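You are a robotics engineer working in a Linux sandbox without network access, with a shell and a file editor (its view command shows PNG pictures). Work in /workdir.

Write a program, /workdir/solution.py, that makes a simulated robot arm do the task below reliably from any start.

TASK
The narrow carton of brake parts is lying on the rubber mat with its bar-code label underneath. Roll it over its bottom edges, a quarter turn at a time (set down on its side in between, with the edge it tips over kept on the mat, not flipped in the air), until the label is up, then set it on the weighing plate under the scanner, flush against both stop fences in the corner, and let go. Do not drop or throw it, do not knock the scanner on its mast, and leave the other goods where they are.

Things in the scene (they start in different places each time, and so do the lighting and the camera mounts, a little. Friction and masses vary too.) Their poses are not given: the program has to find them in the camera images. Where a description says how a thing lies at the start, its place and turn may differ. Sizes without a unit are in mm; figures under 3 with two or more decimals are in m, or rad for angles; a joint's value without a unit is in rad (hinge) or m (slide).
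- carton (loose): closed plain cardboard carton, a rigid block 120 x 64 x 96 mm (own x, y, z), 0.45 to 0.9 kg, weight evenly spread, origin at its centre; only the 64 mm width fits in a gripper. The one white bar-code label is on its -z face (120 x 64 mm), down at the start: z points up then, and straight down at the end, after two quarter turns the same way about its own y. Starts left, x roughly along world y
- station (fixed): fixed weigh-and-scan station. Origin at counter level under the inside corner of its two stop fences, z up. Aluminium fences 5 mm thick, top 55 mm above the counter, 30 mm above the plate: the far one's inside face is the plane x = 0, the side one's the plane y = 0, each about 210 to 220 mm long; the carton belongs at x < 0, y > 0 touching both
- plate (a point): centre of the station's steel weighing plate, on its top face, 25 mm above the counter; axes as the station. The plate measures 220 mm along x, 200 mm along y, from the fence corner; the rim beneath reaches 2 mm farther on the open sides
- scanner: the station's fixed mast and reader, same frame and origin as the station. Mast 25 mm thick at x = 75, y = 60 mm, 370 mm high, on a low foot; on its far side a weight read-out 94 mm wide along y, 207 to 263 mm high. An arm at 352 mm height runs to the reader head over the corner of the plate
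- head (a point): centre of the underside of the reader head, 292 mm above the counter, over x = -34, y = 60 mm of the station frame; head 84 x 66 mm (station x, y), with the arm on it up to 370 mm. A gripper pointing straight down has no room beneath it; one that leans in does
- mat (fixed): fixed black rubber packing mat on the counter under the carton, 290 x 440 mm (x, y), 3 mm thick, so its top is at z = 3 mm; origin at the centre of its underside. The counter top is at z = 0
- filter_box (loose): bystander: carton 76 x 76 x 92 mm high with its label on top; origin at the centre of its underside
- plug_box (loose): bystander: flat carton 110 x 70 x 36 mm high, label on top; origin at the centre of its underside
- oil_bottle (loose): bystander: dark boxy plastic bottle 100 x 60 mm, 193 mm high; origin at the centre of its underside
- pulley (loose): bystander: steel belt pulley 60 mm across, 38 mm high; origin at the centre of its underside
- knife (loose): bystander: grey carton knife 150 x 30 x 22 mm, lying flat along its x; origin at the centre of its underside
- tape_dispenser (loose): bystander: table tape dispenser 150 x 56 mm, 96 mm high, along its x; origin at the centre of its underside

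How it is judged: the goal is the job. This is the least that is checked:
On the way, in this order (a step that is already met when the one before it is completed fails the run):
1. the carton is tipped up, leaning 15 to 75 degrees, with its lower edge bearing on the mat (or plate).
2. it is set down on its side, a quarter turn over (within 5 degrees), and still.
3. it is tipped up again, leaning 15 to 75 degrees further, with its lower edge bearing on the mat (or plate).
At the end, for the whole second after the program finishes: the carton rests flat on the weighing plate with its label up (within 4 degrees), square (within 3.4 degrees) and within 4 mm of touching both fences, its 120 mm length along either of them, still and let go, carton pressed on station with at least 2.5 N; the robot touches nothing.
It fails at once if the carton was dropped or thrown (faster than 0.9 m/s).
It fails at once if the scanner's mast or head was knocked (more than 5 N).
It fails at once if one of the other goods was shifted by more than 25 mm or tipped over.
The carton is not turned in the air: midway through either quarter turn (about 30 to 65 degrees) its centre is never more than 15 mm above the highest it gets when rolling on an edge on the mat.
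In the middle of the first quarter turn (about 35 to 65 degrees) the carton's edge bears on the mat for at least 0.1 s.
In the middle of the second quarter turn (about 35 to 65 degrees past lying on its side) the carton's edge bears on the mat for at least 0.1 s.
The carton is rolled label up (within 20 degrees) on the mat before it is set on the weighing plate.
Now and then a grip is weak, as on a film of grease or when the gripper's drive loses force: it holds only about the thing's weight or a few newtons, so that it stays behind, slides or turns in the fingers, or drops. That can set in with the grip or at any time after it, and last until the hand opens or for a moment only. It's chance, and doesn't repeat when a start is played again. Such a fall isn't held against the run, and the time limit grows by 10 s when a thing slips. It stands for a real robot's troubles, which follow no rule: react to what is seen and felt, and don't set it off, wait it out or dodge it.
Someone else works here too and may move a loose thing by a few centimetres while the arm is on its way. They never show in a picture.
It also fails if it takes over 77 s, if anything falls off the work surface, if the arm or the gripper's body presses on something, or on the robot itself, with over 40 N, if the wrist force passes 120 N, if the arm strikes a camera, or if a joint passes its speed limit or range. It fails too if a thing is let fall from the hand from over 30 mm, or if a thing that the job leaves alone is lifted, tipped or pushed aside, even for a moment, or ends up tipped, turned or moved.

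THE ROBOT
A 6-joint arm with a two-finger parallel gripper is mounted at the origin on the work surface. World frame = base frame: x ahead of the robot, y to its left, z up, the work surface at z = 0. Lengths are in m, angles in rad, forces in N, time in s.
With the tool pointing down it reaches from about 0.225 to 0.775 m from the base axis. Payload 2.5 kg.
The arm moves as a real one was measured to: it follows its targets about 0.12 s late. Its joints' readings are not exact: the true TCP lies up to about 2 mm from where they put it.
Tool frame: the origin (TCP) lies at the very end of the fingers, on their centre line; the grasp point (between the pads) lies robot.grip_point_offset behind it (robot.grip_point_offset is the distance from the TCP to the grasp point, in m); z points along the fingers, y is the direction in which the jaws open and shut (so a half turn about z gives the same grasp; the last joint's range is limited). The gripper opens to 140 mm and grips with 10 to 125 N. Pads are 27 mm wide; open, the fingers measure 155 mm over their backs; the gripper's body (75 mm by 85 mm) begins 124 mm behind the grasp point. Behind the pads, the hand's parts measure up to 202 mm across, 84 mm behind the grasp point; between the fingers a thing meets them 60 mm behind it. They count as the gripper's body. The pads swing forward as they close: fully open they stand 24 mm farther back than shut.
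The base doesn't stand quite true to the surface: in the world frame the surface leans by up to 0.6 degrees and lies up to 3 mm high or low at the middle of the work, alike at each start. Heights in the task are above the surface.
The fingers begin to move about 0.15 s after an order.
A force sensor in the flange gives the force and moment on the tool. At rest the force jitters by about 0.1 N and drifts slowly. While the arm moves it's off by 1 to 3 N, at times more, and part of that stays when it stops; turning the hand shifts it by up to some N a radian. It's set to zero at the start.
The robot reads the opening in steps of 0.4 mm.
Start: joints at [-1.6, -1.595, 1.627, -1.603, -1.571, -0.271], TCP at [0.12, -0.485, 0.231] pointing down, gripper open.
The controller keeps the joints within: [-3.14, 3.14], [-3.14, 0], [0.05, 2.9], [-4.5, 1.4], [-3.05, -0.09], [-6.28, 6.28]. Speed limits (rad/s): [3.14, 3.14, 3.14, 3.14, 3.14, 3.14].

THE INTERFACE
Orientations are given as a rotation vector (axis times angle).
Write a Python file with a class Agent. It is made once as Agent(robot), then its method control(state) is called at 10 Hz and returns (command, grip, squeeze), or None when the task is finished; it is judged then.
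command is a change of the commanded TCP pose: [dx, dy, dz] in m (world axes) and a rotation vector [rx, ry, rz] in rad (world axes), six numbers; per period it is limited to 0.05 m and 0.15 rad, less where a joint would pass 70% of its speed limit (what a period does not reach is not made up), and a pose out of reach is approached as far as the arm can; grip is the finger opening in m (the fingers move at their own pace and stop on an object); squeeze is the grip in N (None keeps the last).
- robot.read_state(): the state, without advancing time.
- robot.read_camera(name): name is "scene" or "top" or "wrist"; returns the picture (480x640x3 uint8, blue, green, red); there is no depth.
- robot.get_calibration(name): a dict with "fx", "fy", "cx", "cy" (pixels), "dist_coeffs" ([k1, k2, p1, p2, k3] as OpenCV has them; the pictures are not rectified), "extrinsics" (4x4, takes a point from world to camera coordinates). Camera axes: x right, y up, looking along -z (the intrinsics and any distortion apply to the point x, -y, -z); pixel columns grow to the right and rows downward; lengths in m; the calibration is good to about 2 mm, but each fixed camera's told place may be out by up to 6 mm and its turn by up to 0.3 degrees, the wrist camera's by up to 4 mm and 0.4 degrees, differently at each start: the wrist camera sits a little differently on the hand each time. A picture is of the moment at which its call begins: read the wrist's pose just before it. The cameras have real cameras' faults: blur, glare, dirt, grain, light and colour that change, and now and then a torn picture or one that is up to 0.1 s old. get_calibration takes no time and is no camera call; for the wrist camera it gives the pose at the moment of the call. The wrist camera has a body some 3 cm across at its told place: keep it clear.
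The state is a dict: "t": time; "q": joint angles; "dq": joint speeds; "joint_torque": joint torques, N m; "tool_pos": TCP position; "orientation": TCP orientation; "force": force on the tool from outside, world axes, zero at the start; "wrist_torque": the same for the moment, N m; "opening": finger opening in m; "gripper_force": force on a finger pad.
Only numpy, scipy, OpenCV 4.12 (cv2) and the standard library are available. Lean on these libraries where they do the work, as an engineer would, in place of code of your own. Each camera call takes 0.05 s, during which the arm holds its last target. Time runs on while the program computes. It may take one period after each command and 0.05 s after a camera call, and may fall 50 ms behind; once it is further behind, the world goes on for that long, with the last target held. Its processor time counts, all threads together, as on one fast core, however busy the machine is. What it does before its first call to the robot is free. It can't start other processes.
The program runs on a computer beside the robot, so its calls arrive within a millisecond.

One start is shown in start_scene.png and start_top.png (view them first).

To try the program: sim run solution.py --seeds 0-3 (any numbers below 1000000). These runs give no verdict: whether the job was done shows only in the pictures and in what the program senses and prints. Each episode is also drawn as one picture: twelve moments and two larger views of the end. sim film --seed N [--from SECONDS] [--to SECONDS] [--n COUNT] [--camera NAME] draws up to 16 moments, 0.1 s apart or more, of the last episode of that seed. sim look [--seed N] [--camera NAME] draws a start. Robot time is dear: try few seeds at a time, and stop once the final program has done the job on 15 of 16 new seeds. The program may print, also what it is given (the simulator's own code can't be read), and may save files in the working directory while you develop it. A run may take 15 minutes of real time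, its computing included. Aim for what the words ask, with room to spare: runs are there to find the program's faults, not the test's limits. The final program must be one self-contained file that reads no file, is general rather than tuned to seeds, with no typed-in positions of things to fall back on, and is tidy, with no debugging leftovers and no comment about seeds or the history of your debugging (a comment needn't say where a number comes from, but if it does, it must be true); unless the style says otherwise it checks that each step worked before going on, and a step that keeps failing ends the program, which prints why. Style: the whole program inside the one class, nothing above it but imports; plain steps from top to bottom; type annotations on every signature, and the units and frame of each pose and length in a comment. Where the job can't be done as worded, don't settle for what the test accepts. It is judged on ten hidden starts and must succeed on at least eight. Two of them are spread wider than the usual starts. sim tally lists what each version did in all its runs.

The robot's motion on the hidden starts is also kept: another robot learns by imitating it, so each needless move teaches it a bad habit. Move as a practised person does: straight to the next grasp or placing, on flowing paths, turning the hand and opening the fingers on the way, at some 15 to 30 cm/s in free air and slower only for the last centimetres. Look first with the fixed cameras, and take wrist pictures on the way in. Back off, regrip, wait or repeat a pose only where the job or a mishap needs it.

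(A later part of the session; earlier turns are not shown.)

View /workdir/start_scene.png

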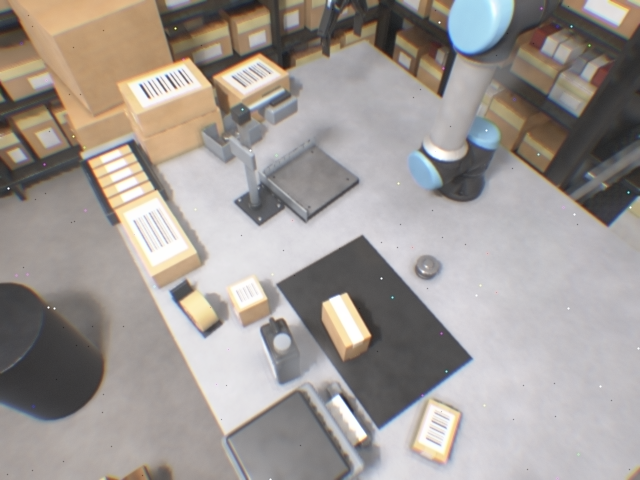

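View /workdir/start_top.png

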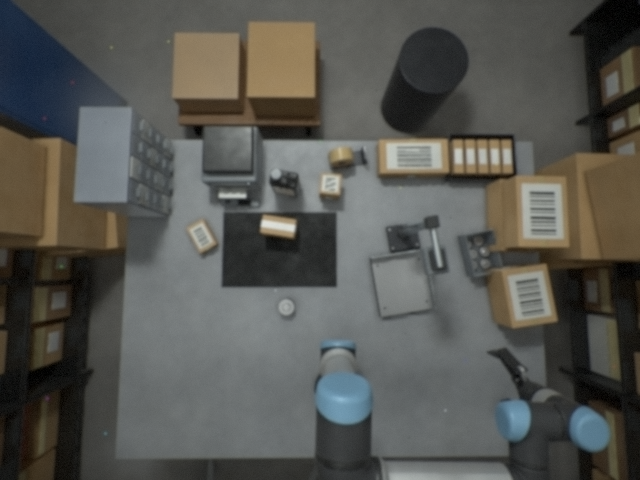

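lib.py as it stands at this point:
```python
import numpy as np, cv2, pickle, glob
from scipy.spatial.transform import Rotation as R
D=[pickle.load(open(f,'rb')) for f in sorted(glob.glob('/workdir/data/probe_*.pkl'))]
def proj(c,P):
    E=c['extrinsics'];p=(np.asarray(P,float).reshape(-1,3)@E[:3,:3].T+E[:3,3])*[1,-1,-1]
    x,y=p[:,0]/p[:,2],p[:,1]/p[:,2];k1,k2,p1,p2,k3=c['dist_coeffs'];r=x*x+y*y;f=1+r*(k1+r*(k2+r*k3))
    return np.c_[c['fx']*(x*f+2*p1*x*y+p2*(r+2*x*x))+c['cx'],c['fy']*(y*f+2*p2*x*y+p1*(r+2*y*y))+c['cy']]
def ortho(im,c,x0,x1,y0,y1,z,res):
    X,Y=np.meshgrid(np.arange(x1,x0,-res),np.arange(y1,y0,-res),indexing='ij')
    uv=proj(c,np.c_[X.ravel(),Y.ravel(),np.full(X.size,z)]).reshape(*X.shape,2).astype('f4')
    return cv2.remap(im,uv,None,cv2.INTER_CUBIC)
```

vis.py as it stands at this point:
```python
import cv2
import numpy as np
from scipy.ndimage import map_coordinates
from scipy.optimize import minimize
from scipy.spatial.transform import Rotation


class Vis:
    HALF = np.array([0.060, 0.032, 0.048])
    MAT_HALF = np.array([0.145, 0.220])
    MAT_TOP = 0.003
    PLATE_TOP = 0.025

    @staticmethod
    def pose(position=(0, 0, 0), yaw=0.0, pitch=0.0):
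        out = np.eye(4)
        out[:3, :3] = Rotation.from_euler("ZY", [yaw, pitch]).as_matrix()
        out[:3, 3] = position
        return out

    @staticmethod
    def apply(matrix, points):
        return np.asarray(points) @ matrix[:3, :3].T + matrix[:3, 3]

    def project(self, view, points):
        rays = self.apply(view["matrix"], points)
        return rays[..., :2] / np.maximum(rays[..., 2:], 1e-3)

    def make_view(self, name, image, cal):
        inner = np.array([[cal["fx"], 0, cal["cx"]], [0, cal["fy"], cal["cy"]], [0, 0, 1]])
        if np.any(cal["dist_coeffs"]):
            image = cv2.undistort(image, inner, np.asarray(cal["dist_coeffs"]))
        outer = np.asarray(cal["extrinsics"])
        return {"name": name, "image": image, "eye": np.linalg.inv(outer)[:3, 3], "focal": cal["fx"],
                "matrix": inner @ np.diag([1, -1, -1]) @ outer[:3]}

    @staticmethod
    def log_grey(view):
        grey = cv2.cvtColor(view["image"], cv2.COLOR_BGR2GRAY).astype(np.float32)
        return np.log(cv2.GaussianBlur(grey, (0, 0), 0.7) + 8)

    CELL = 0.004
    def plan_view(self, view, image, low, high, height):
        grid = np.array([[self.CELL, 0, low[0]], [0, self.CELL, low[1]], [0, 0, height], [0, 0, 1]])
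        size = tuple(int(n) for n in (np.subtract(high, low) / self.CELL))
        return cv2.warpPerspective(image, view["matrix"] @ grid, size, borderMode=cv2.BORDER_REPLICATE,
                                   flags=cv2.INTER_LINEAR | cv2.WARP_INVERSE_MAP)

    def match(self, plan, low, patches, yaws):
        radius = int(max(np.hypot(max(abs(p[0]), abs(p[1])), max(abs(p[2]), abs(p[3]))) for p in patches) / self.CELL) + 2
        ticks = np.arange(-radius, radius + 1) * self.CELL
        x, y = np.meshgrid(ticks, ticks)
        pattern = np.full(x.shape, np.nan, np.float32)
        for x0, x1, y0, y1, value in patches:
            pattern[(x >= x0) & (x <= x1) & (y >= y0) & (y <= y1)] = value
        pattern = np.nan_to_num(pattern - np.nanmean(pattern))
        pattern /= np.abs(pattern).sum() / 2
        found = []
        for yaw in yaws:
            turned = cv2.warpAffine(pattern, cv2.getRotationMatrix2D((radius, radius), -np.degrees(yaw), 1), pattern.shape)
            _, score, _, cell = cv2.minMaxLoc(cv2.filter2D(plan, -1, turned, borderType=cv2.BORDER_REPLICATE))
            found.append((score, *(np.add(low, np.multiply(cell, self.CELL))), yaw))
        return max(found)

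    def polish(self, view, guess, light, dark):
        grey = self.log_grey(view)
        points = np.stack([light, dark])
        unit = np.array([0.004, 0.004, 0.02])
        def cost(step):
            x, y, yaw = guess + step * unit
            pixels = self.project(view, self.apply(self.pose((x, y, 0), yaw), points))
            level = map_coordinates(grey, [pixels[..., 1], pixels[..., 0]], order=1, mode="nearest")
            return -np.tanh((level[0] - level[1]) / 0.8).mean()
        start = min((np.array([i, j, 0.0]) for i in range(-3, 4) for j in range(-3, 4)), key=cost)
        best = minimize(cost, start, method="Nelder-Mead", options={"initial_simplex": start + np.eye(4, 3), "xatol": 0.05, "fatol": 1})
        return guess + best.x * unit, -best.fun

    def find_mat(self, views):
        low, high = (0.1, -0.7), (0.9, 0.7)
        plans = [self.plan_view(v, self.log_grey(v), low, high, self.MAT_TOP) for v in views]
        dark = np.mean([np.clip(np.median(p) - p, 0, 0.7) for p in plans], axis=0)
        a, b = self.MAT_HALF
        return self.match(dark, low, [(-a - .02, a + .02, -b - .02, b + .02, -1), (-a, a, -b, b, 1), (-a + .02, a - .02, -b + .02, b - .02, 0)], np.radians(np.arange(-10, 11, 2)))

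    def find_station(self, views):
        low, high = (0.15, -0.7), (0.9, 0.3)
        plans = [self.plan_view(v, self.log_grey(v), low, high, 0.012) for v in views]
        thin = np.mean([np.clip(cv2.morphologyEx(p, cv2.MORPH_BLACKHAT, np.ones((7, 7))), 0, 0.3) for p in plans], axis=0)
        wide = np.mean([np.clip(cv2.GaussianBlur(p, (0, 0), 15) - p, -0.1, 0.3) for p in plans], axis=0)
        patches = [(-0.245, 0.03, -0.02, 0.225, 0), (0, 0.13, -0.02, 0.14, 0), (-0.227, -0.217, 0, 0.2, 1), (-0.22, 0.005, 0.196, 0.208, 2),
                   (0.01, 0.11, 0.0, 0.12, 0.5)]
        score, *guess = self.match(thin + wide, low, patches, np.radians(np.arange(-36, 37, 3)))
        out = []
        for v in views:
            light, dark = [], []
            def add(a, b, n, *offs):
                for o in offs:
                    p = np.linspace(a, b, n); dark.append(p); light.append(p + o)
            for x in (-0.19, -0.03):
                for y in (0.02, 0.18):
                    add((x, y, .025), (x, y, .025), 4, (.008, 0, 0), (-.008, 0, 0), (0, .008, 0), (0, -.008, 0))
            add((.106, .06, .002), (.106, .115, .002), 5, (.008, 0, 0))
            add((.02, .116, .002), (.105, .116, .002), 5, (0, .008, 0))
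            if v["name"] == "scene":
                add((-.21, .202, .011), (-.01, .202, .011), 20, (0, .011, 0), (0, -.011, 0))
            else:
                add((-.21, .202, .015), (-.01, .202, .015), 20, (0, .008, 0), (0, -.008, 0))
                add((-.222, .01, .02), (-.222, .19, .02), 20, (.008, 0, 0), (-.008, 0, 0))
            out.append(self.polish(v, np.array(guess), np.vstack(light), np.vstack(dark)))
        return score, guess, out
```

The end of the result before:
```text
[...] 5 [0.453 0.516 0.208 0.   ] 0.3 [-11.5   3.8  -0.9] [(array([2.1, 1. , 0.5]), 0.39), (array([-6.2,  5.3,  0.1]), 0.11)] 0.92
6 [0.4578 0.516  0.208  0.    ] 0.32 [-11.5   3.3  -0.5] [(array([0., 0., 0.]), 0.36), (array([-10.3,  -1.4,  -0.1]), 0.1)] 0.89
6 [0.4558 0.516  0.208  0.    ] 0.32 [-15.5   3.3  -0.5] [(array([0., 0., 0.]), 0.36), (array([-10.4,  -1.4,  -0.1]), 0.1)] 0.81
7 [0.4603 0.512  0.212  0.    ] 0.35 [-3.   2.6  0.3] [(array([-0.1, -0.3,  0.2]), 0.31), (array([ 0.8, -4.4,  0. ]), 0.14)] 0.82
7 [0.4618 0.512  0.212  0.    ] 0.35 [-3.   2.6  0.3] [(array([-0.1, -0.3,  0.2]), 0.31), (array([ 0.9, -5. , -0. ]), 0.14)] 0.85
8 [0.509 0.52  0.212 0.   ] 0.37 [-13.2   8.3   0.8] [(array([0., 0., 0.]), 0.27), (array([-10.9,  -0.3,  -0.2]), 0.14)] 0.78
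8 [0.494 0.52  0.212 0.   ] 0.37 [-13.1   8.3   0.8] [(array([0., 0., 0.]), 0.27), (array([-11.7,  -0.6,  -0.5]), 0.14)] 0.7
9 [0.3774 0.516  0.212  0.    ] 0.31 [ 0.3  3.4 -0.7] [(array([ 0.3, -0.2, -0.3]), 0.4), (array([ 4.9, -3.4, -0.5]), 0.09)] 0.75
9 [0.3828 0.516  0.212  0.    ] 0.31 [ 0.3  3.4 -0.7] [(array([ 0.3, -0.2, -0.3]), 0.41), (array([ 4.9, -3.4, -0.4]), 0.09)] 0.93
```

```bash
cd /workdir; cat > solution.py <<'E'
import itertools
from collections.abc import Callable, Generator, Iterator, Sequence
from typing import Any

import cv2
import numpy as np
from numpy.typing import ArrayLike
from scipy.interpolate import BSpline
from scipy.ndimage import map_coordinates
from scipy.optimize import minimize
from scipy.spatial.transform import Rotation


class Agent:
    """Rolls the carton label up on the mat and sets it in the corner of the weighing plate.

    Units are m, rad, N and s throughout. A pose is a 4x4 matrix, in the world frame unless its
    comment names another. The carton's "heading" is the world yaw of the direction it rolls in,
    its "pitch" the angle rolled so far (0 label down, pi label up). The hand's "lean" is its
    angle from upright, positive with its body towards the heading.
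    The steps are generators that yield one command per control period; job() lists them.
    """

    class Failure(Exception):
        """The job cannot go on; the message says why."""

    Command = tuple[np.ndarray, float, float]
    Step = Generator[Command, None, Any]
    View = dict[str, Any]
    Path = Callable[[ArrayLike], np.ndarray]  # share of the way (0 to 1) -> TCP pose, world

    PERIOD = 0.1  # s
    QUARTER = np.pi / 2  # rad
    UP = np.array([0.0, 0.0, 1.0])  # world

    HALF = np.array([0.060, 0.032, 0.048])  # m, half sizes, carton frame
    CORNERS = np.array(list(itertools.product((-1, 1), repeat=3))) * HALF  # m, carton frame
    MAT_HALF = np.array([0.145, 0.220])  # m, half sizes, mat frame
    MAT_TOP = 0.003  # m above the counter
    PLATE_TOP = 0.025  # m above the counter
    STATION_BOXES = np.array([  # m, lowest and highest corner, station frame
        [(-0.076, 0.027, 0.292), (0.008, 0.093, 0.370)],  # reader head
        [(-0.034, 0.040, 0.330), (0.095, 0.080, 0.375)],  # its arm
        [(0.060, 0.045, 0.000), (0.090, 0.075, 0.370)],  # mast
        [(0.085, 0.013, 0.207), (0.115, 0.107, 0.263)],  # read-out
        [(-0.222, -0.005, 0.000), (0.005, 0.202, 0.025)],  # plate
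    ])
    KEEP_OUT_BOXES = np.array([  # m, lowest and highest corner, mat frame
        [(0.170, -0.25, 0.0), (1.0, 1.0, 0.195)],  # the strip behind the mat, up to the tallest goods
        [(0.130, 0.42, 0.0), (1.0, 1.0, 0.500)],  # the furnished far left end of the counter
    ])
    HAND_BALLS = np.array([  # m, centre and radius, tool frame: knuckles, body, wrist, camera
        (0, 0.065, -0.103, 0.024), (0, -0.065, -0.103, 0.024), (0, 0, -0.17, 0.048), (0, 0, -0.22, 0.045),
        (0, 0, -0.27, 0.045), (0, 0, -0.32, 0.048), (0, 0, -0.365, 0.050), (0.079, -0.022, -0.224, 0.022),
    ])

    GRASP = np.array([0.016, 0.0, 0.027])  # m, grasp point ahead of and above the carton's centre after a roll
    LEANS = np.radians([45, 40, 50, 35, 55, 30, 60, 25])  # rad, choice of leans at the end of a roll
    ROOM = 0.03  # m, clearance sought around the hand and wrist
    OPEN = 0.100  # m, finger opening around the carton
    SQUEEZE = 90.0  # N
    SPEED = 0.28  # m/s, in free air
    TURN_SPEED = 1.1  # rad/s, in free air
    ROLL_SPEED = 0.7  # rad/s
    ROLL_PRESS = 5.0  # N, downward push of the hand while rolling
    MAX_MISHAPS = 5

    def __init__(self, robot: Any) -> None:
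        cv2.setNumThreads(1)
        self.robot = robot
        self.state = robot.read_state()
        self.target = self.tool_pose(self.state)  # commanded TCP pose, world
        self.grip = float(self.state["opening"])  # m, commanded opening
        self.pace = 0.0  # present speed as a share of the full one
        self.mat = np.eye(4)  # pose, world; set by survey()
        self.station = np.eye(4)  # pose, world; set by survey()
        self.carton = np.eye(4)  # pose when last seen or let go, world; set by survey()
        self.held = np.eye(4)  # carton pose, tool frame; set by grasp()
        self.no_load = np.zeros(3)  # N, force reading with the hand free, world axes
        self.steps = self.job()

    def control(self, state: dict[str, Any]) -> Command | None:
        self.state = state
        try:
            return next(self.steps, None)
        except self.Failure as reason:
            print(f"Stopped at {state['t']:.1f} s: {reason}")
            return None

    # ------------------------------------------------------------------ the job

    def job(self) -> Step:
        """Look; grasp and roll twice; carry, seat, let go and check. After a mishap, go on from where the carton lies."""
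        self.survey()
        mishaps = 0
        while True:
            trouble = yield from self.reach()
            trouble = trouble or (yield from self.grasp())
            turns = self.turns(self.carton)
            if not trouble and turns < 2:
                trouble = yield from self.make_room()
                trouble = trouble or (yield from self.roll(turns + 1))
                if not trouble and turns == 0:
                    yield from self.let_go()
                    continue
            trouble = trouble or (yield from self.carry())
            trouble = trouble or (yield from self.seat())
            trouble = trouble or (yield from self.leave())
            if not trouble:
                print(f"Done at {self.state['t']:.1f} s: the carton is label up in the corner.")
                return
            print(f"Mishap at {self.state['t']:.1f} s: {trouble}")
            yield from self.recover()
            mishaps += 1
            if mishaps == self.MAX_MISHAPS:
                raise self.Failure(f"{mishaps} mishaps, the last: {trouble}")

    def survey(self) -> None:
        """Find the mat, the station and the carton with the fixed cameras."""
        for _ in range(4):
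            views = [self.look("scene"), self.look("top")]
            mat, station = self.find_mat(views), self.find_station(views)
            if mat is None or station is None:
                continue
            self.mat, self.station = mat, station
            carton = self.find_carton(views, mat[:2, 3], self.MAT_HALF + 0.02, [0], self.yaw(mat) - self.QUARTER)
            if carton is not None:
                self.carton = carton
                return
        raise self.Failure("the fixed cameras do not show the mat, the station and the carton")

    def reach(self) -> Step:
        """Bring the open fingers round the carton, correcting the aim from wrist pictures on the way."""
        self.grip = self.OPEN
        for _ in range(4):
            planned = self.carton  # pose, world
            hold = self.hold(self.turns(planned), self.plan(planned, self.LEANS)[1])  # TCP pose, carton frame
            path = self.path_to_grasp(planned @ hold)
            aim, seen, moved = planned, False, False
            for count, share in enumerate(self.timing(path, self.SPEED, self.TURN_SPEED)):
                if count % 2 == 0 and self.in_wrist_view(self.carton):
                    seen = self.track_resting_carton() or seen
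                    moved = self.gap(self.carton, planned) > 0.02
                    if moved:
                        break
                aim = self.blend(aim, self.carton, 0.5)
                yield self.move(aim @ np.linalg.inv(planned) @ path(share))
                if np.linalg.norm(self.force()) > 25:
                    return "the hand met something on its way to the carton"
            if not moved:
                yield self.move(self.carton @ hold)
                return None if seen else "the carton is not where it should be"
        return "the carton keeps moving"

    def grasp(self) -> Step:
        """Close on the carton's width and measure how it sits in the hand."""
        self.grip = 0.0
        yield self.move(self.target)
        self.no_load = np.array(self.state["force"])
        for _ in range(20):
            before = self.state["opening"]
            yield self.move(self.target)
            if self.state["opening"] < self.OPEN - 0.015 and abs(self.state["opening"] - before) < 0.001:
                break
        self.held = np.linalg.inv(self.target) @ self.carton
        if abs(self.state["opening"] - 2 * self.HALF[1]) > 0.006:
            return f"the fingers closed to {self.state['opening'] * 1000:.0f} mm, not on the carton's width"
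        held = self.see_in_hand()
        if held is None or self.gap(held, self.held) > 0.015:
            return "the carton does not sit in the hand as planned"
        self.first_seen = held
        return None

    def make_room(self) -> Step:
        """Only if rolling from here would leave the mat or crowd the hand: set the carton back first."""
        lean = self.pitch(self.target @ np.diag([1, -1, -1, 1])) + self.QUARTER
        place = self.plan(self.carton, np.array([lean]))[0]  # carton pose, world
        if place is None:
            return None
        goal = place @ np.linalg.inv(self.held)  # TCP pose, world
        on_mat = np.all(np.abs(self.apply(np.linalg.inv(self.mat), self.carton[:3, 3])[:2]) < self.MAT_HALF)
        lift = 0.015 if on_mat else 0.06  # m
        path = self.curve([self.target[:3, 3] + lift * self.UP, goal[:3, 3] + lift * self.UP],
                          self.shifted(goal, 0.003 * self.UP))
        trouble = yield from self.follow_loaded(path)
        return trouble or (yield from self.lower(0.015))

    def roll(self, turns: int) -> Step:
        """Tip the carton over its lowest edge until it lies flat after `turns` quarter turns, pressing that edge down."""
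        path = self.rolling_path(turns)
        rise = 0.0  # m, height correction that keeps the edge loaded
        for count, share in enumerate(itertools.chain(self.timing(path, self.SPEED, self.ROLL_SPEED), [1.0])):
            rise += np.clip(2e-5 * (self.force()[2] - self.ROLL_PRESS), -0.0006, 0.001)
            rise = max(rise, -0.012)
            yield self.move(self.shifted(path(share), rise * self.UP))
            if count % 4 == 3 and self.slipped():
                return "the carton slipped while rolling"
        return "the carton slipped while rolling" if self.slipped() else None

    def let_go(self) -> Step:
        """Open until the pads are clear of the carton."""
        self.carton = self.target @ self.held
        self.grip = self.OPEN
        for _ in range(20):
            yield self.move(self.target)
            if self.state["opening"] > 2 * self.HALF[1] + 0.012:
                self.no_load = np.array(self.state["force"])
                return
        raise self.Failure("the fingers do not open")

    def carry(self) -> Step:
        """Carry the carton low over the plate to just short of the corner, turning the hand to lean in under the head."""
        goal = self.in_corner(0.014, 0.010) @ np.linalg.inv(self.held)  # TCP pose, world
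        start, end = self.target[:3, 3], goal[:3, 3]
        lifted = np.array([*start[:2], max(start[2], end[2]) + 0.010])  # m, world
        paths = []
        for swing in (0.02, 0.05, 0.08, 0.12):  # m, how far the way bows out from under the head
            entry = end + self.station[:3, :3] @ (-swing, 0.03, 0.006)  # m, world
            paths.append(self.curve([lifted, lifted + 0.2 * (entry - lifted), entry], goal, (0.15, 0.9)))
        return (yield from self.follow_loaded(self.clearest(paths)))

    def seat(self) -> Step:
        """Feel for both fences with the carton just above the plate, then set it down."""
        axes = self.station[:3, :2] * (1, -1)  # columns: towards the far and the side fence, world
        yield self.move(self.target)
        start, free = self.target, self.force()
        advance, touched = np.zeros(2), np.zeros(2, bool)  # m along the axes
        while not touched.all():
            push = np.where(touched, 0, (free - self.force()) @ axes)  # N
            if push.max() > 5:
                fence = push.argmax()
                touched[fence] = True
                advance[fence] -= 0.003
            else:
                advance[~touched] += 0.0015
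            if advance.max() > 0.035:
                return "no fence was felt where it was seen"
            yield self.move(self.shifted(start, axes @ advance))
        trouble = yield from self.lower(0.022)
        return trouble or ("the carton slipped at the fences" if self.slipped() else None)

    def leave(self) -> Step:
        """Let go, draw the hand back from under the head and check that the carton stayed."""
        yield from self.let_go()
        yield from self.follow(self.curve([], self.shifted(self.target, self.station[:3, :3] @ (-0.07, 0, 0.05))))
        return None

    def recover(self) -> Step:
        raise self.Failure("no recovery yet")
        yield

    def lower(self, depth: float) -> Step:
        """Lower the held carton until something bears it, by at most `depth` m."""
        start, free = self.target, self.force()[2]
        for drop in np.arange(0.0012, depth, 0.0012):
            before = self.target
            yield self.move(self.shifted(start, -drop * self.UP))
            if self.force()[2] - free > 4:
                yield self.move(before)
                return None
        return "nothing was felt under the carton"

    # ------------------------------------------------------------------ planning

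    def hold(self, turns: int, lean: ArrayLike) -> np.ndarray:
        """TCP pose(s), carton frame, for a grasp after `turns` quarter turns that has `lean` once the next roll is done."""
        tool = self.pose(self.GRASP, 0, lean) @ np.diag([1, -1, -1, 1]) @ self.pose((0, 0, self.robot.grip_point_offset))
        return self.pose(pitch=-min(turns + 1, 2) * self.QUARTER) @ tool

    def half_extent(self, turns: int) -> tuple[float, float]:
        """Half length along the heading and half height, in m, of the carton after `turns` quarter turns."""
        return (self.HALF[2], self.HALF[0]) if turns % 2 else (self.HALF[0], self.HALF[2])

    def in_corner(self, gap: float, height: float) -> np.ndarray:
        """Carton pose, world: label up along the side fence, `gap` m off both fences and `height` m above the plate."""
        centre = self.HALF * (-1, 1, 1) + (-gap, gap, self.PLATE_TOP + height)  # m, station frame
        return self.station @ self.pose(centre, np.pi, np.pi)

    def plan(self, carton: np.ndarray, leans: np.ndarray) -> tuple[np.ndarray | None, float]:
        """Choose where to roll from (a carton pose, world; None for where it lies) and the next grasp's lean.

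        Costs are in m of missing room, on the mat and around the hand, over all remaining rolls.
        """
        first = self.turns(carton)
        spots = [(x, y, self.MAT_TOP + self.half_extent(first)[1])  # m, mat frame
                 for x in np.arange(-0.08, 0.041, 0.02) for y in np.arange(-0.04, 0.141, 0.02) if first or y > 0.05]
        places = np.concatenate([[carton], self.mat @ self.pose(spots, -self.QUARTER, first * self.QUARTER)])
        cost = 0.012 * (1 + first) + 0.03 * np.linalg.norm(places[:, :3, 3] - carton[:3, 3], axis=1)
        cost[0] = 0
        overhang = np.where(np.arange(len(places)) == 0, 0.012, -0.005)  # m allowed past the mat's edge

        def crowding(tools: np.ndarray) -> np.ndarray:
            return np.maximum(self.ROOM - self.clearance(tools), 0) @ (3, 1)

        lean_cost = np.tile(crowding(carton @ self.hold(first, leans)), (len(places), 1))
        if first:
            lean_cost += crowding(self.in_corner(0, 0) @ self.hold(first, leans))
        lean_cost += 0.002 * np.abs(leans - (np.radians(35) if first else np.radians(45)))
        before = places
        for turns in range(first, 2):
            length, height = self.half_extent(turns)
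            after = before @ self.pose(pitch=-turns * self.QUARTER) @ self.pose(
                (length + height, 0, length - height), 0, (turns + 1) * self.QUARTER)
            corners = (np.linalg.inv(self.mat) @ after)[:, :2] @ np.c_[self.CORNERS, np.ones(8)].T  # m, mat frame
            cost += np.maximum((np.abs(corners).max(axis=2) - self.MAT_HALF).max(axis=1) - overhang, 0)
            holds = self.hold(turns, leans if turns == first else self.LEANS)
            tight = np.maximum(crowding(before[:, None] @ holds), crowding(after[:, None] @ holds))
            if turns == first:
                lean_cost += tight
            else:
                cost += tight.min(axis=1)
            before = after
        place, lean = np.unravel_index(np.argmin(cost[:, None] + lean_cost), lean_cost.shape)
        return (places[place] if place else None), float(leans[lean])

    def clearance(self, tools: np.ndarray) -> np.ndarray:
        """For TCP poses (world): the hand's and wrist's distance in m to [the station, the keep-out zones]."""
        tip, along = tools[..., :3, 3], tools[..., :3, 2]
        wrist = tip - 0.344 * along  # m, world: where the last two joint axes cross
        azimuth = np.arctan2(wrist[..., 1], wrist[..., 0]) - np.arcsin(
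            0.133 / np.maximum(np.hypot(wrist[..., 0], wrist[..., 1]), 0.133))
        left = np.stack([-np.sin(azimuth), np.cos(azimuth), 0 * azimuth], axis=-1)  # the elbow's axis, world
        inward = np.cross(left, along)
        joint = wrist + 0.1 * inward / np.linalg.norm(inward, axis=-1, keepdims=True)  # m, world: fourth joint
        offsets = np.array([0.02, -0.04, -0.10, -0.15])  # m along that axis, to the end of the forearm
        centres = np.concatenate([self.HAND_BALLS[:, :3] @ np.swapaxes(tools[..., :3, :3], -1, -2) + tip[..., None, :],
                                  joint[..., None, :] + offsets[:, None] * left[..., None, :]], axis=-2)
        radii = np.r_[self.HAND_BALLS[:, 3], np.full(len(offsets), 0.05)]  # m
        distances = []
        for frame, boxes in ((self.station, self.STATION_BOXES), (self.mat, self.KEEP_OUT_BOXES)):
            local = self.apply(np.linalg.inv(frame), centres)[..., None, :]
            outside = np.linalg.norm(local - np.clip(local, boxes[:, 0], boxes[:, 1]), axis=-1)
            distances.append((outside - radii[:, None]).min(axis=(-1, -2)))
        return np.stack(distances, axis=-1)

    def clearest(self, paths: Sequence[Path]) -> Path:
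        """The first path with room to spare at the station, or else the one with the most."""
        room = np.array([self.clearance(path(np.linspace(0, 1, 25)))[:, 0].min() for path in paths])  # m
        if room.max() < 0.005:
            raise self.Failure("there is no way that stays clear of the scanner")
        return paths[np.argmax(room > min(room.max() - 0.002, 1.5 * self.ROOM))]

    def path_to_grasp(self, goal: np.ndarray) -> Path:
        """Way to the TCP pose `goal` (world): a swing if the fingers are already astride the carton, else from above."""
        local = np.linalg.inv(goal) @ self.target  # present TCP pose, goal frame
        if abs(local[1, 3]) < 0.008 and local[1, 1] > 0.99 and np.linalg.norm(local[:3, 3]) < 0.08:
            return self.curve([(self.target[:3, 3] + goal[:3, 3]) / 2 + 0.01 * self.UP], goal)
        start = self.target[:3, 3]
        if np.linalg.norm(goal[:2, 3] - start[:2]) < 0.2:
            level = max(start[2], goal[2, 3] + 0.09)  # m, world z
            return self.curve([(*start[:2], level), (*goal[:2, 3], level), goal[:3, 3] + 0.05 * self.UP], goal, (0, 0.7))
        above = goal[:3, 3] + 0.13 * self.UP - 0.04 * goal[:3, 2]  # m, world
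        middle = (start + above) / 2
        outward = np.array([*middle[:2], 0]) / np.linalg.norm(middle[:2])
        return self.clearest([self.curve([middle - bow * outward, above], goal, (0, 0.85)) for bow in (0, 0.03, 0.06, 0.09)])

    def rolling_path(self, turns: int) -> Path:
        """The hand's way while the held carton turns about its bearing edge to a pitch of `turns` quarter turns."""
        start = self.target
        carton = start @ self.held  # pose, world
        angle = turns * self.QUARTER - self.pitch(carton)
        edges = self.CORNERS * (1, 0, 1)  # m, middles of the four short edges, carton frame
        halfway = carton @ self.pose(pitch=angle / 2)
        hinge = carton @ self.pose(edges[self.apply(halfway, edges)[:, 2].argmin()])  # pose, world
        return lambda share: hinge @ self.pose(pitch=np.multiply(share, angle)) @ np.linalg.inv(hinge) @ start

    # ------------------------------------------------------------------ motion

    def curve(self, via: Sequence[ArrayLike], goal: np.ndarray, turning: tuple[float, float] = (0, 1)) -> Path:
        """Spline from the present target to `goal`, rounding the `via` points (m, world); the hand turns over the shares `turning`."""
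        start = self.target
        points = np.array([start[:3, 3], *via, goal[:3, 3]])
        degree = min(2, len(points) - 1)
        spline = BSpline(np.pad(np.linspace(0, 1, len(points) - degree + 1), degree, "edge"), points, degree)

        def path(share: ArrayLike) -> np.ndarray:
            turned = np.interp(share, turning, (0, 1))
            poses = self.blend(start, goal, turned if turning == (0, 1) else turned ** 2 * (3 - 2 * turned))
            poses[..., :3, 3] = spline(share)
            return poses

        return path

    def timing(self, path: Path, speed: float, turn_speed: float) -> Iterator[float]:
        """Shares of `path`, one per period: speed up, cruise (m/s, rad/s) and ease to a stop."""
        shares = np.linspace(0, 1, 60)
        poses = path(shares)
        travel = np.linalg.norm(np.diff(poses[:, :3, 3], axis=0), axis=1)
        rotations = Rotation.from_matrix(poses[:, :3, :3])
        turn = (rotations[1:] * rotations[:-1].inv()).magnitude()
        clock = np.r_[0, np.cumsum(np.maximum(travel / speed, turn / turn_speed))]  # s at full speed
        left = clock[-1]
        while left > 0:
            self.pace = min(1.0, self.pace + 0.22, max(np.sqrt(3.0 * left) - 0.08, 0.08))
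            left -= self.pace * self.PERIOD
            yield float(np.interp(clock[-1] - left, clock, shares))
        self.pace = 0.0

    def follow(self, path: Path) -> Step:
        """Move the empty hand along `path`."""
        for share in self.timing(path, self.SPEED, self.TURN_SPEED):
            yield self.move(path(share))

    def follow_loaded(self, path: Path) -> Step:
        """Move the held carton along `path`, watching and feeling it."""
        for count, share in enumerate(self.timing(path, 0.8 * self.SPEED, self.TURN_SPEED)):
            yield self.move(path(share))
            if count > 2 and np.linalg.norm(self.force()) > 35:
                return "the carton met something while carried"
            if count % 4 == 3 and self.slipped():
                return "the carton slipped while carried"
        return None

    def move(self, target: np.ndarray) -> Command:
        """The command that makes `target` the commanded TCP pose (world)."""
        change = np.r_[target[:3, 3] - self.target[:3, 3],
                       Rotation.from_matrix(target[:3, :3] @ self.target[:3, :3].T).as_rotvec()]
        share = 1 / max(1.0, np.linalg.norm(change[:3]) / 0.04, np.linalg.norm(change[3:]) / 0.13)
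        self.target = self.blend(self.target, target, share)
        return change * share, self.grip, self.SQUEEZE

    def force(self) -> np.ndarray:
        """Force on the tool in N, world axes, relative to the free hand."""
        return self.state["force"] - self.no_load

    # ------------------------------------------------------------------ seeing the fixed things

    def look(self, name: str) -> View:
        """An undistorted picture with its camera's place (m, world) and 3x4 projection from the world."""
        calibration = self.robot.get_calibration(name)
        image = self.robot.read_camera(name)
        view = self.camera(calibration)
        if np.any(calibration["dist_coeffs"]):
            image = cv2.undistort(image, view["inner"], np.asarray(calibration["dist_coeffs"]))
        return {**view, "name": name, "image": image}

    @staticmethod
    def camera(calibration: dict[str, Any]) -> View:
        """Pinhole model of a calibration."""
        inner = np.array([[calibration["fx"], 0, calibration["cx"]], [0, calibration["fy"], calibration["cy"]], [0, 0, 1]])
        outer = np.asarray(calibration["extrinsics"])
        return {"inner": inner, "eye": np.linalg.inv(outer)[:3, 3], "matrix": inner @ np.diag([1, -1, -1]) @ outer[:3]}

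    def project(self, view: View, points: ArrayLike) -> np.ndarray:
        """Pixels (column, row) of `points` (m, world)."""
        rays = self.apply(view["matrix"], points)
        return rays[..., :2] / np.maximum(rays[..., 2:], 1e-3)

    @staticmethod
    def sample(image: np.ndarray, pixels: np.ndarray) -> np.ndarray:
        """Values of a one-channel image at `pixels` (column, row)."""
        return map_coordinates(image, [pixels[..., 1], pixels[..., 0]], order=1, mode="nearest", output=float)

    @staticmethod
    def brightness(view: View) -> np.ndarray:
        """Logarithm of the grey value, so that contrasts do not depend on the exposure."""
        grey = cv2.cvtColor(view["image"], cv2.COLOR_BGR2GRAY).astype(np.float32)
        return np.log(cv2.GaussianBlur(grey, (0, 0), 0.7) + 8)

    @staticmethod
    def from_above(view: View, image: np.ndarray, area: np.ndarray, cell: float, height: float) -> np.ndarray:
        """`image` mapped onto the plane z = `height` over `area` (low and high x, y), `cell` a pixel; all in m, world."""
        grid = np.array([[cell, 0, area[0, 0]], [0, cell, area[0, 1]], [0, 0, height], [0, 0, 1]])
        size = tuple(int(count) for count in (area[1] - area[0]) / cell)
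        return cv2.warpPerspective(image, view["matrix"] @ grid, size, borderMode=cv2.BORDER_REPLICATE,
                                   flags=cv2.INTER_LINEAR | cv2.WARP_INVERSE_MAP)

    @staticmethod
    def match(plan: np.ndarray, area: np.ndarray, cell: float, patches: Sequence[Sequence[float]],
              yaws: np.ndarray) -> tuple[float, np.ndarray]:
        """Score and (x, y, yaw), world, of the best match in `plan` of rectangles (x0, x1, y0, y1 in m, own frame; value)."""
        sizes = np.abs(patches)
        radius = int(np.hypot(sizes[:, :2].max(), sizes[:, 2:4].max()) / cell) + 1
        x, y = np.meshgrid(*[np.arange(-radius, radius + 1) * cell] * 2)
        pattern = np.full(x.shape, np.nan, np.float32)
        for x0, x1, y0, y1, value in patches:
            pattern[(x >= x0) & (x <= x1) & (y >= y0) & (y <= y1)] = value
        pattern = np.nan_to_num(pattern - np.nanmean(pattern))
        pattern /= np.abs(pattern).sum() / 2
        found = []
        for yaw in yaws:
            turned = cv2.warpAffine(pattern, cv2.getRotationMatrix2D((radius, radius), -np.degrees(yaw), 1), x.shape)
            _, score, _, spot = cv2.minMaxLoc(cv2.filter2D(plan, -1, turned, borderType=cv2.BORDER_CONSTANT))
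            found.append((score, *(area[0] + np.multiply(spot, cell)), yaw))
        score, *place = max(found)
        return score, np.array(place)

    def polish(self, view: View, guess: np.ndarray, lines: Sequence[tuple]) -> tuple[float, np.ndarray]:
        """Contrast and (x, y, yaw), world, where dark `lines` (start, end, samples, step to the light side; m, own frame) fit best."""
        image = self.brightness(view)
        dark = np.vstack([np.linspace(start, end, count) for start, end, count, _ in lines])
        light = dark + np.vstack([np.tile(step, (count, 1)) for _, _, count, step in lines])
        unit = np.array([0.004, 0.004, 0.02])  # m, m, rad per search step

        def cost(step: np.ndarray) -> float:
            x, y, yaw = guess + step * unit
            level = self.sample(image, self.project(view, self.apply(self.pose((x, y, 0), yaw), [dark, light])))
            return float(np.tanh((level[0] - level[1]) / 0.8).mean())

        start = min(np.array(list(itertools.product(range(-3, 4), range(-3, 4), [0]))), key=cost)
        best = minimize(cost, start, method="Nelder-Mead",
                        options={"initial_simplex": start + np.eye(4, 3), "xatol": 0.06, "fatol": 1})
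        return -best.fun, guess + best.x * unit

    def find_mat(self, views: Sequence[View]) -> np.ndarray | None:
        """The mat's pose (world), from its dark border on the lighter counter."""
        area, cell = np.array([(0.1, -0.7), (0.9, 0.7)]), 0.006  # m, world: the counter in front of the robot
        plans = [self.from_above(view, self.brightness(view), area, cell, self.MAT_TOP) for view in views]
        dark = np.mean([np.clip(np.median(plan) - plan, 0, 0.7) for plan in plans], axis=0)
        x, y = self.MAT_HALF
        rings = [(-x - grow, x + grow, -y - grow, y + grow, value) for grow, value in ((0.02, -1), (0, 1), (-0.02, 0))]
        score, (x, y, yaw) = self.match(dark, area, cell, rings, np.radians(np.arange(-10, 11, 2)))
        return self.pose((x, y, 0), yaw) if score > 0.12 else None

    def find_station(self, views: Sequence[View]) -> np.ndarray | None:
        """The station's pose (world), from the plate's dark rim, its four screws and the mast's dark foot."""
        area, cell = np.array([(0.1, -0.7), (0.9, 0.3)]), 0.006  # m, world: the counter ahead and to the right
        plans = [self.from_above(view, self.brightness(view), area, cell, self.PLATE_TOP / 2) for view in views]
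        dark = np.mean([np.clip(cv2.morphologyEx(plan, cv2.MORPH_BLACKHAT, np.ones((5, 5))), 0, 0.3)
                        + np.clip(cv2.GaussianBlur(plan, (0, 0), 10) - plan, -0.1, 0.3) for plan in plans], axis=0)
        patches = [(-0.245, 0.03, -0.02, 0.225, 0), (0, 0.13, -0.02, 0.14, 0),  # m, station frame: surroundings,
                   (-0.227, -0.217, 0, 0.2, 1.5), (-0.22, 0.005, 0.196, 0.208, 2), (0.01, 0.11, 0, 0.12, 0.5)]  # rim, foot
        score, guess = self.match(dark, area, cell, patches, np.radians(np.arange(-36, 37, 3)))
        if score < 0.15:
            return None
        places = np.array([self.polish(view, guess, self.station_lines(view["name"]))[1] for view in views])
        if np.any(np.ptp(places, axis=0) > (0.028, 0.028, 0.035)):  # m, m, rad: the cameras disagree
            return None
        x, y, yaw = places.mean(axis=0)
        return self.pose((x, y, 0), yaw)

    def station_lines(self, camera: str) -> list[tuple]:
        """The station's dark marks that `camera` sees, as polish() takes them (m, station frame)."""
        x, y = np.eye(3)[:2] * 0.008
        lines = [(screw, screw, 4, step) for screw in itertools.product((-0.19, -0.03), (0.02, 0.18), [self.PLATE_TOP])
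                 for step in (x, -x, y, -y)]
        lines += [((0.106, 0.06, 0.002), (0.106, 0.115, 0.002), 5, x), ((0.02, 0.116, 0.002), (0.105, 0.116, 0.002), 5, y)]
        if camera == "scene":
            return lines + [((-0.21, 0.202, 0.011), (-0.01, 0.202, 0.011), 20, step) for step in (1.4 * y, -1.4 * y)]
        lines += [((-0.21, 0.202, 0.015), (-0.01, 0.202, 0.015), 20, step) for step in (y, -y)]
        return lines + [((-0.222, 0.01, 0.02), (-0.222, 0.19, 0.02), 20, step) for step in (x, -x)]

    # ------------------------------------------------------------------ seeing the carton

    @staticmethod
    def brownness(view: View) -> np.ndarray:
        """0 for grey, black and white up to 1 for cardboard, whatever the colour of the light."""
        blue, _, red = cv2.split(cv2.blur(view["image"], (3, 3)).astype(np.float32))
        tint = (red - blue) / (red + blue + 20)
        return np.clip((tint - np.percentile(tint[::8, ::8], 35) - 0.04) / 0.08, 0, 1).astype(np.float32)

    def find_carton(self, views: Sequence[View], centre: np.ndarray, spread: ArrayLike, turn_counts: Sequence[int],
                    heading: float) -> np.ndarray | None:
        """Search within `spread` of `centre` (x, y in m, world) for the resting carton; its pose (world) or None."""
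        area, cell = np.array([centre - spread, centre + spread]), 0.004
        footprints = []
        for view in views:
            brown = self.brownness(view)
            slices = [cv2.morphologyEx(self.from_above(view, brown, area, cell, height), cv2.MORPH_CLOSE, np.ones((13, 13)))
                      for height in (0.03, 0.09)]
            footprints.append(np.min(slices, axis=0))
        found = []
        for turns in turn_counts:
            (x, z), y = self.half_extent(turns), self.HALF[1]
            patches = [(-x - 0.015, x + 0.015, -y - 0.015, y + 0.015, 0), (-x, x, -y, y, 1)]
            _, (x, y, yaw) = self.match(np.mean(footprints, axis=0), area, cell, patches,
                                        heading + np.radians(np.arange(-84, 91, 6)))
            guess = self.pose((x, y, self.ground((x, y, 0)) + z), yaw, turns * self.QUARTER)
            found.append(self.fit_carton(views, guess, np.eye(3), (0.02, 0.02, 0.002, 0, 0, 0.2), 0.02))
        quality, carton = max(found, key=lambda fit: fit[0])
        return carton if quality > 0.45 else None

    def ground(self, point: ArrayLike) -> float:
        """Height in m of the plate or mat under `point` (m, world)."""
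        x, y, _ = self.apply(np.linalg.inv(self.station), point)
        return self.PLATE_TOP if -0.22 < x < 0 < y < 0.2 else self.MAT_TOP

    def outline(self, view: View, carton: np.ndarray) -> tuple[np.ndarray, np.ndarray]:
        """Points (m, world) on the outline of the carton (pose, world) within the picture, and outward normals there (pixels)."""
        eye = self.apply(np.linalg.inv(carton), view["eye"])  # m, carton frame
        facing = np.sign(self.CORNERS) * eye > self.HALF  # for each corner, which of its three faces show
        edges = np.array([(self.CORNERS[i], self.CORNERS[j]) for i, j in itertools.combinations(range(8), 2)
                          if (shared := self.CORNERS[i] == self.CORNERS[j]).sum() == 2 and facing[i, shared].sum() == 1])
        points = self.apply(carton, np.linspace(edges[:, 0], edges[:, 1], 16, axis=1)[:, 1:-1])
        pixels = self.project(view, points)
        normals = np.gradient(pixels, axis=1) @ [[0, 1], [-1, 0]]
        normals *= np.sum(normals * (pixels - self.project(view, carton[:3, 3])), axis=-1, keepdims=True)
        normals /= np.linalg.norm(normals, axis=-1, keepdims=True) + 1e-9
        inside = np.all((pixels > 4) & (pixels < (635, 475)), axis=-1)
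        return points[inside], normals[inside]

    def fit_carton(self, views: Sequence[View], guess: np.ndarray, axes: np.ndarray, doubt: Sequence[float],
                   search: float) -> tuple[float, np.ndarray]:
        """Fit the carton's outline to the cardboard's edges within `search` m of `guess` (pose, world).

        `doubt` is the guess's uncertainty along (m) and about (rad) the columns of `axes` (world).
        Returns the share of the outline that lies on an edge, and the pose (world).
        """
        images = [cv2.GaussianBlur(cv2.transform(view["image"].astype(np.float32), np.array([[-0.85, 0, 1]])), (0, 0), 1.0)
                  for view in views]
        # Each picture also gets an offset of its own (m at the carton) for its camera's calibration error.
        scale = np.r_[doubt, np.repeat([0.001 if view["name"] == "wrist" else 0.005 for view in views], 2)]
        total, carton, quality = np.zeros(len(scale)), guess.copy(), 0.0
        for reach in np.geomspace(search, 0.005, 5):
            rows, errors, strengths = [], [], []
            for index, (view, image) in enumerate(zip(views, images)):
                points, normals = self.outline(view, carton)
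                if not len(points):
                    continue
                own = slice(6 + 2 * index, 8 + 2 * index)
                zoom = view["inner"][0, 0] / self.apply(view["matrix"], points)[:, 2:]  # pixels per m
                pixels = self.project(view, points)
                offsets = np.linspace(-reach, reach, 61)  # m across the outline
                across = (pixels + zoom * (total * scale)[own])[:, None] + (zoom * offsets)[..., None] * normals[:, None]
                drop = self.sample(image, across - 1.5 * normals[:, None]) - self.sample(image, across + 1.5 * normals[:, None])
                level = np.percentile(self.sample(image, self.project(view, 0.8 * points + 0.2 * carton[:3, 3])), 70)
                best = np.argmax(drop * np.exp(-0.5 * (offsets / reach) ** 2), axis=1)
                motions = np.concatenate([np.broadcast_to(axes.T[:, None], (3, *points.shape)),
                                          np.cross(axes.T[:, None], points - carton[:3, 3])])
                row = np.zeros((len(points), len(scale)))
                row[:, :6] = np.sum((self.project(view, points + 1e-4 * motions) - pixels) * normals, axis=-1).T / (1e-4 * zoom)
                row[:, own] = normals
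                rows.append(row * scale)
                errors.append(offsets[best])
                strengths.append(drop[np.arange(len(best)), best] / max(level, 4.0))
            if not rows:
                return 0.0, guess
            rows, errors, strong = np.vstack(rows), np.concatenate(errors), np.concatenate(strengths) > 0.12
            step = np.zeros(len(scale))
            for tolerance in reach * np.array([1, 0.5, 0.25, 0.15]):
                weights = strong / (1 + ((errors - rows @ step) / tolerance) ** 2) ** 2 / 0.002 ** 2
                step = np.linalg.solve((rows.T * weights) @ rows + np.eye(len(scale)), (rows.T * weights) @ errors - total)
            total += step
            carton[:3, 3] += axes @ (step * scale)[:3]
            carton[:3, :3] = Rotation.from_rotvec(axes @ (step * scale)[3:6]).as_matrix() @ carton[:3, :3]
            quality = float(np.mean(strong & (np.abs(errors - rows @ step) < 0.002)))
        return quality, carton

    def in_wrist_view(self, carton: np.ndarray) -> bool:
        """Whether the wrist camera has most of the carton (pose, world) in its picture."""
        pixels = self.project(self.camera(self.robot.get_calibration("wrist")), self.apply(carton, self.CORNERS))
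        return np.all((pixels > 0) & (pixels < (640, 460)), axis=1).sum() >= 7

    def track_resting_carton(self) -> bool:
        """Update the resting carton's pose from a wrist picture; whether it was found."""
        views = [self.look("wrist")]
        quality, carton = self.fit_carton(views, self.carton, np.eye(3), (0.02, 0.02, 0.0005, 0, 0, 0.2), 0.02)
        if quality < 0.55:
            carton = self.find_carton(views, self.carton[:2, 3], 0.15, [self.turns(self.carton)], self.yaw(self.carton))
        if carton is not None:
            self.carton = carton
        return carton is not None

    def see_in_hand(self) -> np.ndarray | None:
        """The carton's pose in the tool frame from a wrist picture, or None if it is not about where it was held."""
        tool = self.tool_pose(self.robot.read_state())
        quality, carton = self.fit_carton([self.look("wrist")], tool @ self.held, tool[:3, :3],
                                          (0.02, 0.004, 0.02, 0.01, 0.3, 0.01), 0.02)
        return np.linalg.inv(tool) @ carton if quality > 0.45 else None

    def slipped(self) -> bool:
        """Whether the carton has moved in the hand; one bad picture does not count."""
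        for _ in range(2):
            held = self.see_in_hand()
            if held is not None and self.gap(held, self.first_seen) < 0.007:
                return False
        return True

    # ------------------------------------------------------------------ poses

    @staticmethod
    def pose(position: ArrayLike = (0, 0, 0), yaw: float = 0.0, pitch: ArrayLike = 0.0) -> np.ndarray:
        """Pose(s) at `position` (m), turned by `yaw` about z and then by `pitch` about the own y (rad)."""
        poses = np.tile(np.eye(4), (*np.broadcast_shapes(np.shape(position)[:-1], np.shape(pitch)), 1, 1))
        poses[..., :3, :3] = Rotation.from_euler("ZY", np.stack(np.broadcast_arrays(yaw, pitch), axis=-1)).as_matrix()
        poses[..., :3, 3] = position
        return poses

    def tool_pose(self, state: dict[str, Any]) -> np.ndarray:
        """The measured TCP pose, world."""
        tool = self.pose(state["tool_pos"])
        tool[:3, :3] = Rotation.from_rotvec(state["orientation"]).as_matrix()
        return tool

    def shifted(self, pose: np.ndarray, offset: ArrayLike) -> np.ndarray:
        """`pose` moved by `offset` (m, world)."""
        return self.pose(offset) @ pose

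    @staticmethod
    def blend(start: np.ndarray, end: np.ndarray, share: ArrayLike) -> np.ndarray:
        """Pose(s) a `share` of the way from `start` to `end`."""
        turn = Rotation.from_matrix(end[:3, :3] @ start[:3, :3].T).as_rotvec()
        poses = start + np.multiply.outer(share, end - start)
        poses[..., :3, :3] = Rotation.from_rotvec(np.multiply.outer(share, turn)).as_matrix() @ start[:3, :3]
        return poses

    @staticmethod
    def apply(matrix: np.ndarray, points: ArrayLike) -> np.ndarray:
        """`points` (m) taken through a pose or a projection."""
        return np.asarray(points) @ matrix[:3, :3].T + matrix[:3, 3]

    @staticmethod
    def yaw(pose: np.ndarray) -> float:
        """A pose's turn about the world's z (rad), whatever its pitch: for the carton, its heading."""
        return float(np.arctan2(-pose[0, 1], pose[1, 1]))

    @staticmethod
    def pitch(pose: np.ndarray) -> float:
        """A pose's turn about its own y (rad), from -pi/2 to 3 pi/2."""
        return float(np.pi / 2 + np.arctan2(-pose[2, 2], -pose[2, 0]))

    def turns(self, carton: np.ndarray) -> int:
        """Quarter turns that the carton (pose, world) has made."""
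        return round(self.pitch(carton) / self.QUARTER)

    def gap(self, one: np.ndarray, other: np.ndarray) -> float:
        """The farthest a corner of the carton moves (m) between two poses in the same frame."""
        return float(np.linalg.norm(self.apply(one - other, self.CORNERS), axis=1).max())
E
cat > wrap.txt <<'E'


import pickle, time
Base = Agent
class Agent(Base):
    def __init__(s, robot):
        s.L = {'steps': [], 'views': [], 'fits': [], 'ev': []}
        s.phase = ''
        super().__init__(robot)
    def look(s, name):
        st = s.robot.read_state(); v = super().look(name)
        v['id'] = len(s.L['views']); v['st'] = st
        s.L['views'].append(v); return v
    def fit_carton(s, views, guess, axes, doubt, search):
        q, c = super().fit_carton(views, guess, axes, doubt, search)
        s.L['fits'].append(dict(t=s.state['t'], views=[v['id'] for v in views], guess=guess, axes=axes, doubt=doubt, search=search, q=q, c=c))
        return q, c
    def control(s, st):
        t = time.process_time()
        try: out = super().control(st)
        except Exception:
            import traceback; print(traceback.format_exc()); out = None
        g, names = s.steps, []
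        while g is not None and hasattr(g, 'gi_code'): names.append(g.gi_code.co_name); g = g.gi_yieldfrom
        ph = '/'.join(names[1:])
        s.L['steps'].append(dict(st=st, target=s.target, grip=s.grip, ph=ph, cpu=time.process_time() - t, f=s.force(), held=s.held))
        top = names[1] if len(names) > 1 else ''
        if top != s.phase: s.phase = top; s.t0 = st['t']; s.L['ev'].append(f"{top}@{st['t']:.1f}")
        if out is None:
            s.L.update(mat=s.mat, station=s.station, carton=s.carton)
            name = '/workdir/data/run_%d.pkl' % (time.time_ns() // 1000000 % 10**9)
            pickle.dump(s.L, open(name, 'wb')); print(name, ' '.join(s.L['ev']))
        return s.tamper(out, st) if out is not None else None
    def tamper(s, out, st): return out
E
cat > off.py <<'E'
from lib import *
from solution import Agent
import time
np.set_printoptions(precision=3,suppress=True,linewidth=200)
class Fake:
    grip_point_offset=.0188
    def __init__(s,d):s.d=d
    def read_state(s):return s.d['st']
    def read_camera(s,n):return s.d[n][0][0]
    def get_calibration(s,n):return s.d[n][1]
def draw(A,v,c,im=None,col=(0,255,0)):
    if im is None:
        im=v['image'];im=np.clip(im*min(4,230/np.percentile(im,99)),0,255).astype('u1')
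    for p in A.project(v,A.outline(v,c)[0]):cv2.circle(im,(int(p[0]*16),int(p[1]*16)),14 if v['name']=='wrist' else 4,col,-1,cv2.LINE_AA,4)
    return im
if __name__=='__main__':
  for k,d in enumerate(D):
    A=Agent(Fake(d));f=A.fit_carton
    def g(*a):
        r=f(*a);print('q%.2f'%r[0],end=' ');return r
    A.fit_carton=g
    t=time.process_time();A.survey();t1=time.process_time();p,l=A.plan(A.carton,A.LEANS);t2=time.process_time()
    print(k,A.mat[:2,3],A.station[:2,3],round(np.degrees(A.yaw(A.station)),1),A.carton[:3,3],round(np.degrees(A.yaw(A.carton)),1),None if p is None else p[:3,3],np.degrees(l).round(),'%.2f %.3f'%(t1-t,t2-t1))
E
python3 off.py
```

```text
q0.98 0 [0.514 0.212] [ 0.583 -0.386] -11.2 [0.481 0.333 0.052] -86.1 None 45.0 0.83 0.015
q0.39 q0.39 q0.39 q0.39 
Traceback (most recent call last):
  File "/workdir/off.py", line 22, in <module>
    t=time.process_time();A.survey();t1=time.process_time();p,l=A.plan(A.carton,A.LEANS);t2=time.process_time()
                          ~~~~~~~~^^
  File "/workdir/solution.py", line 130, in survey
    raise self.Failure("the fixed cameras do not show the mat, the station and the carton")
solution.Agent.Failure: the fixed cameras do not show the mat, the station and the carton
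```

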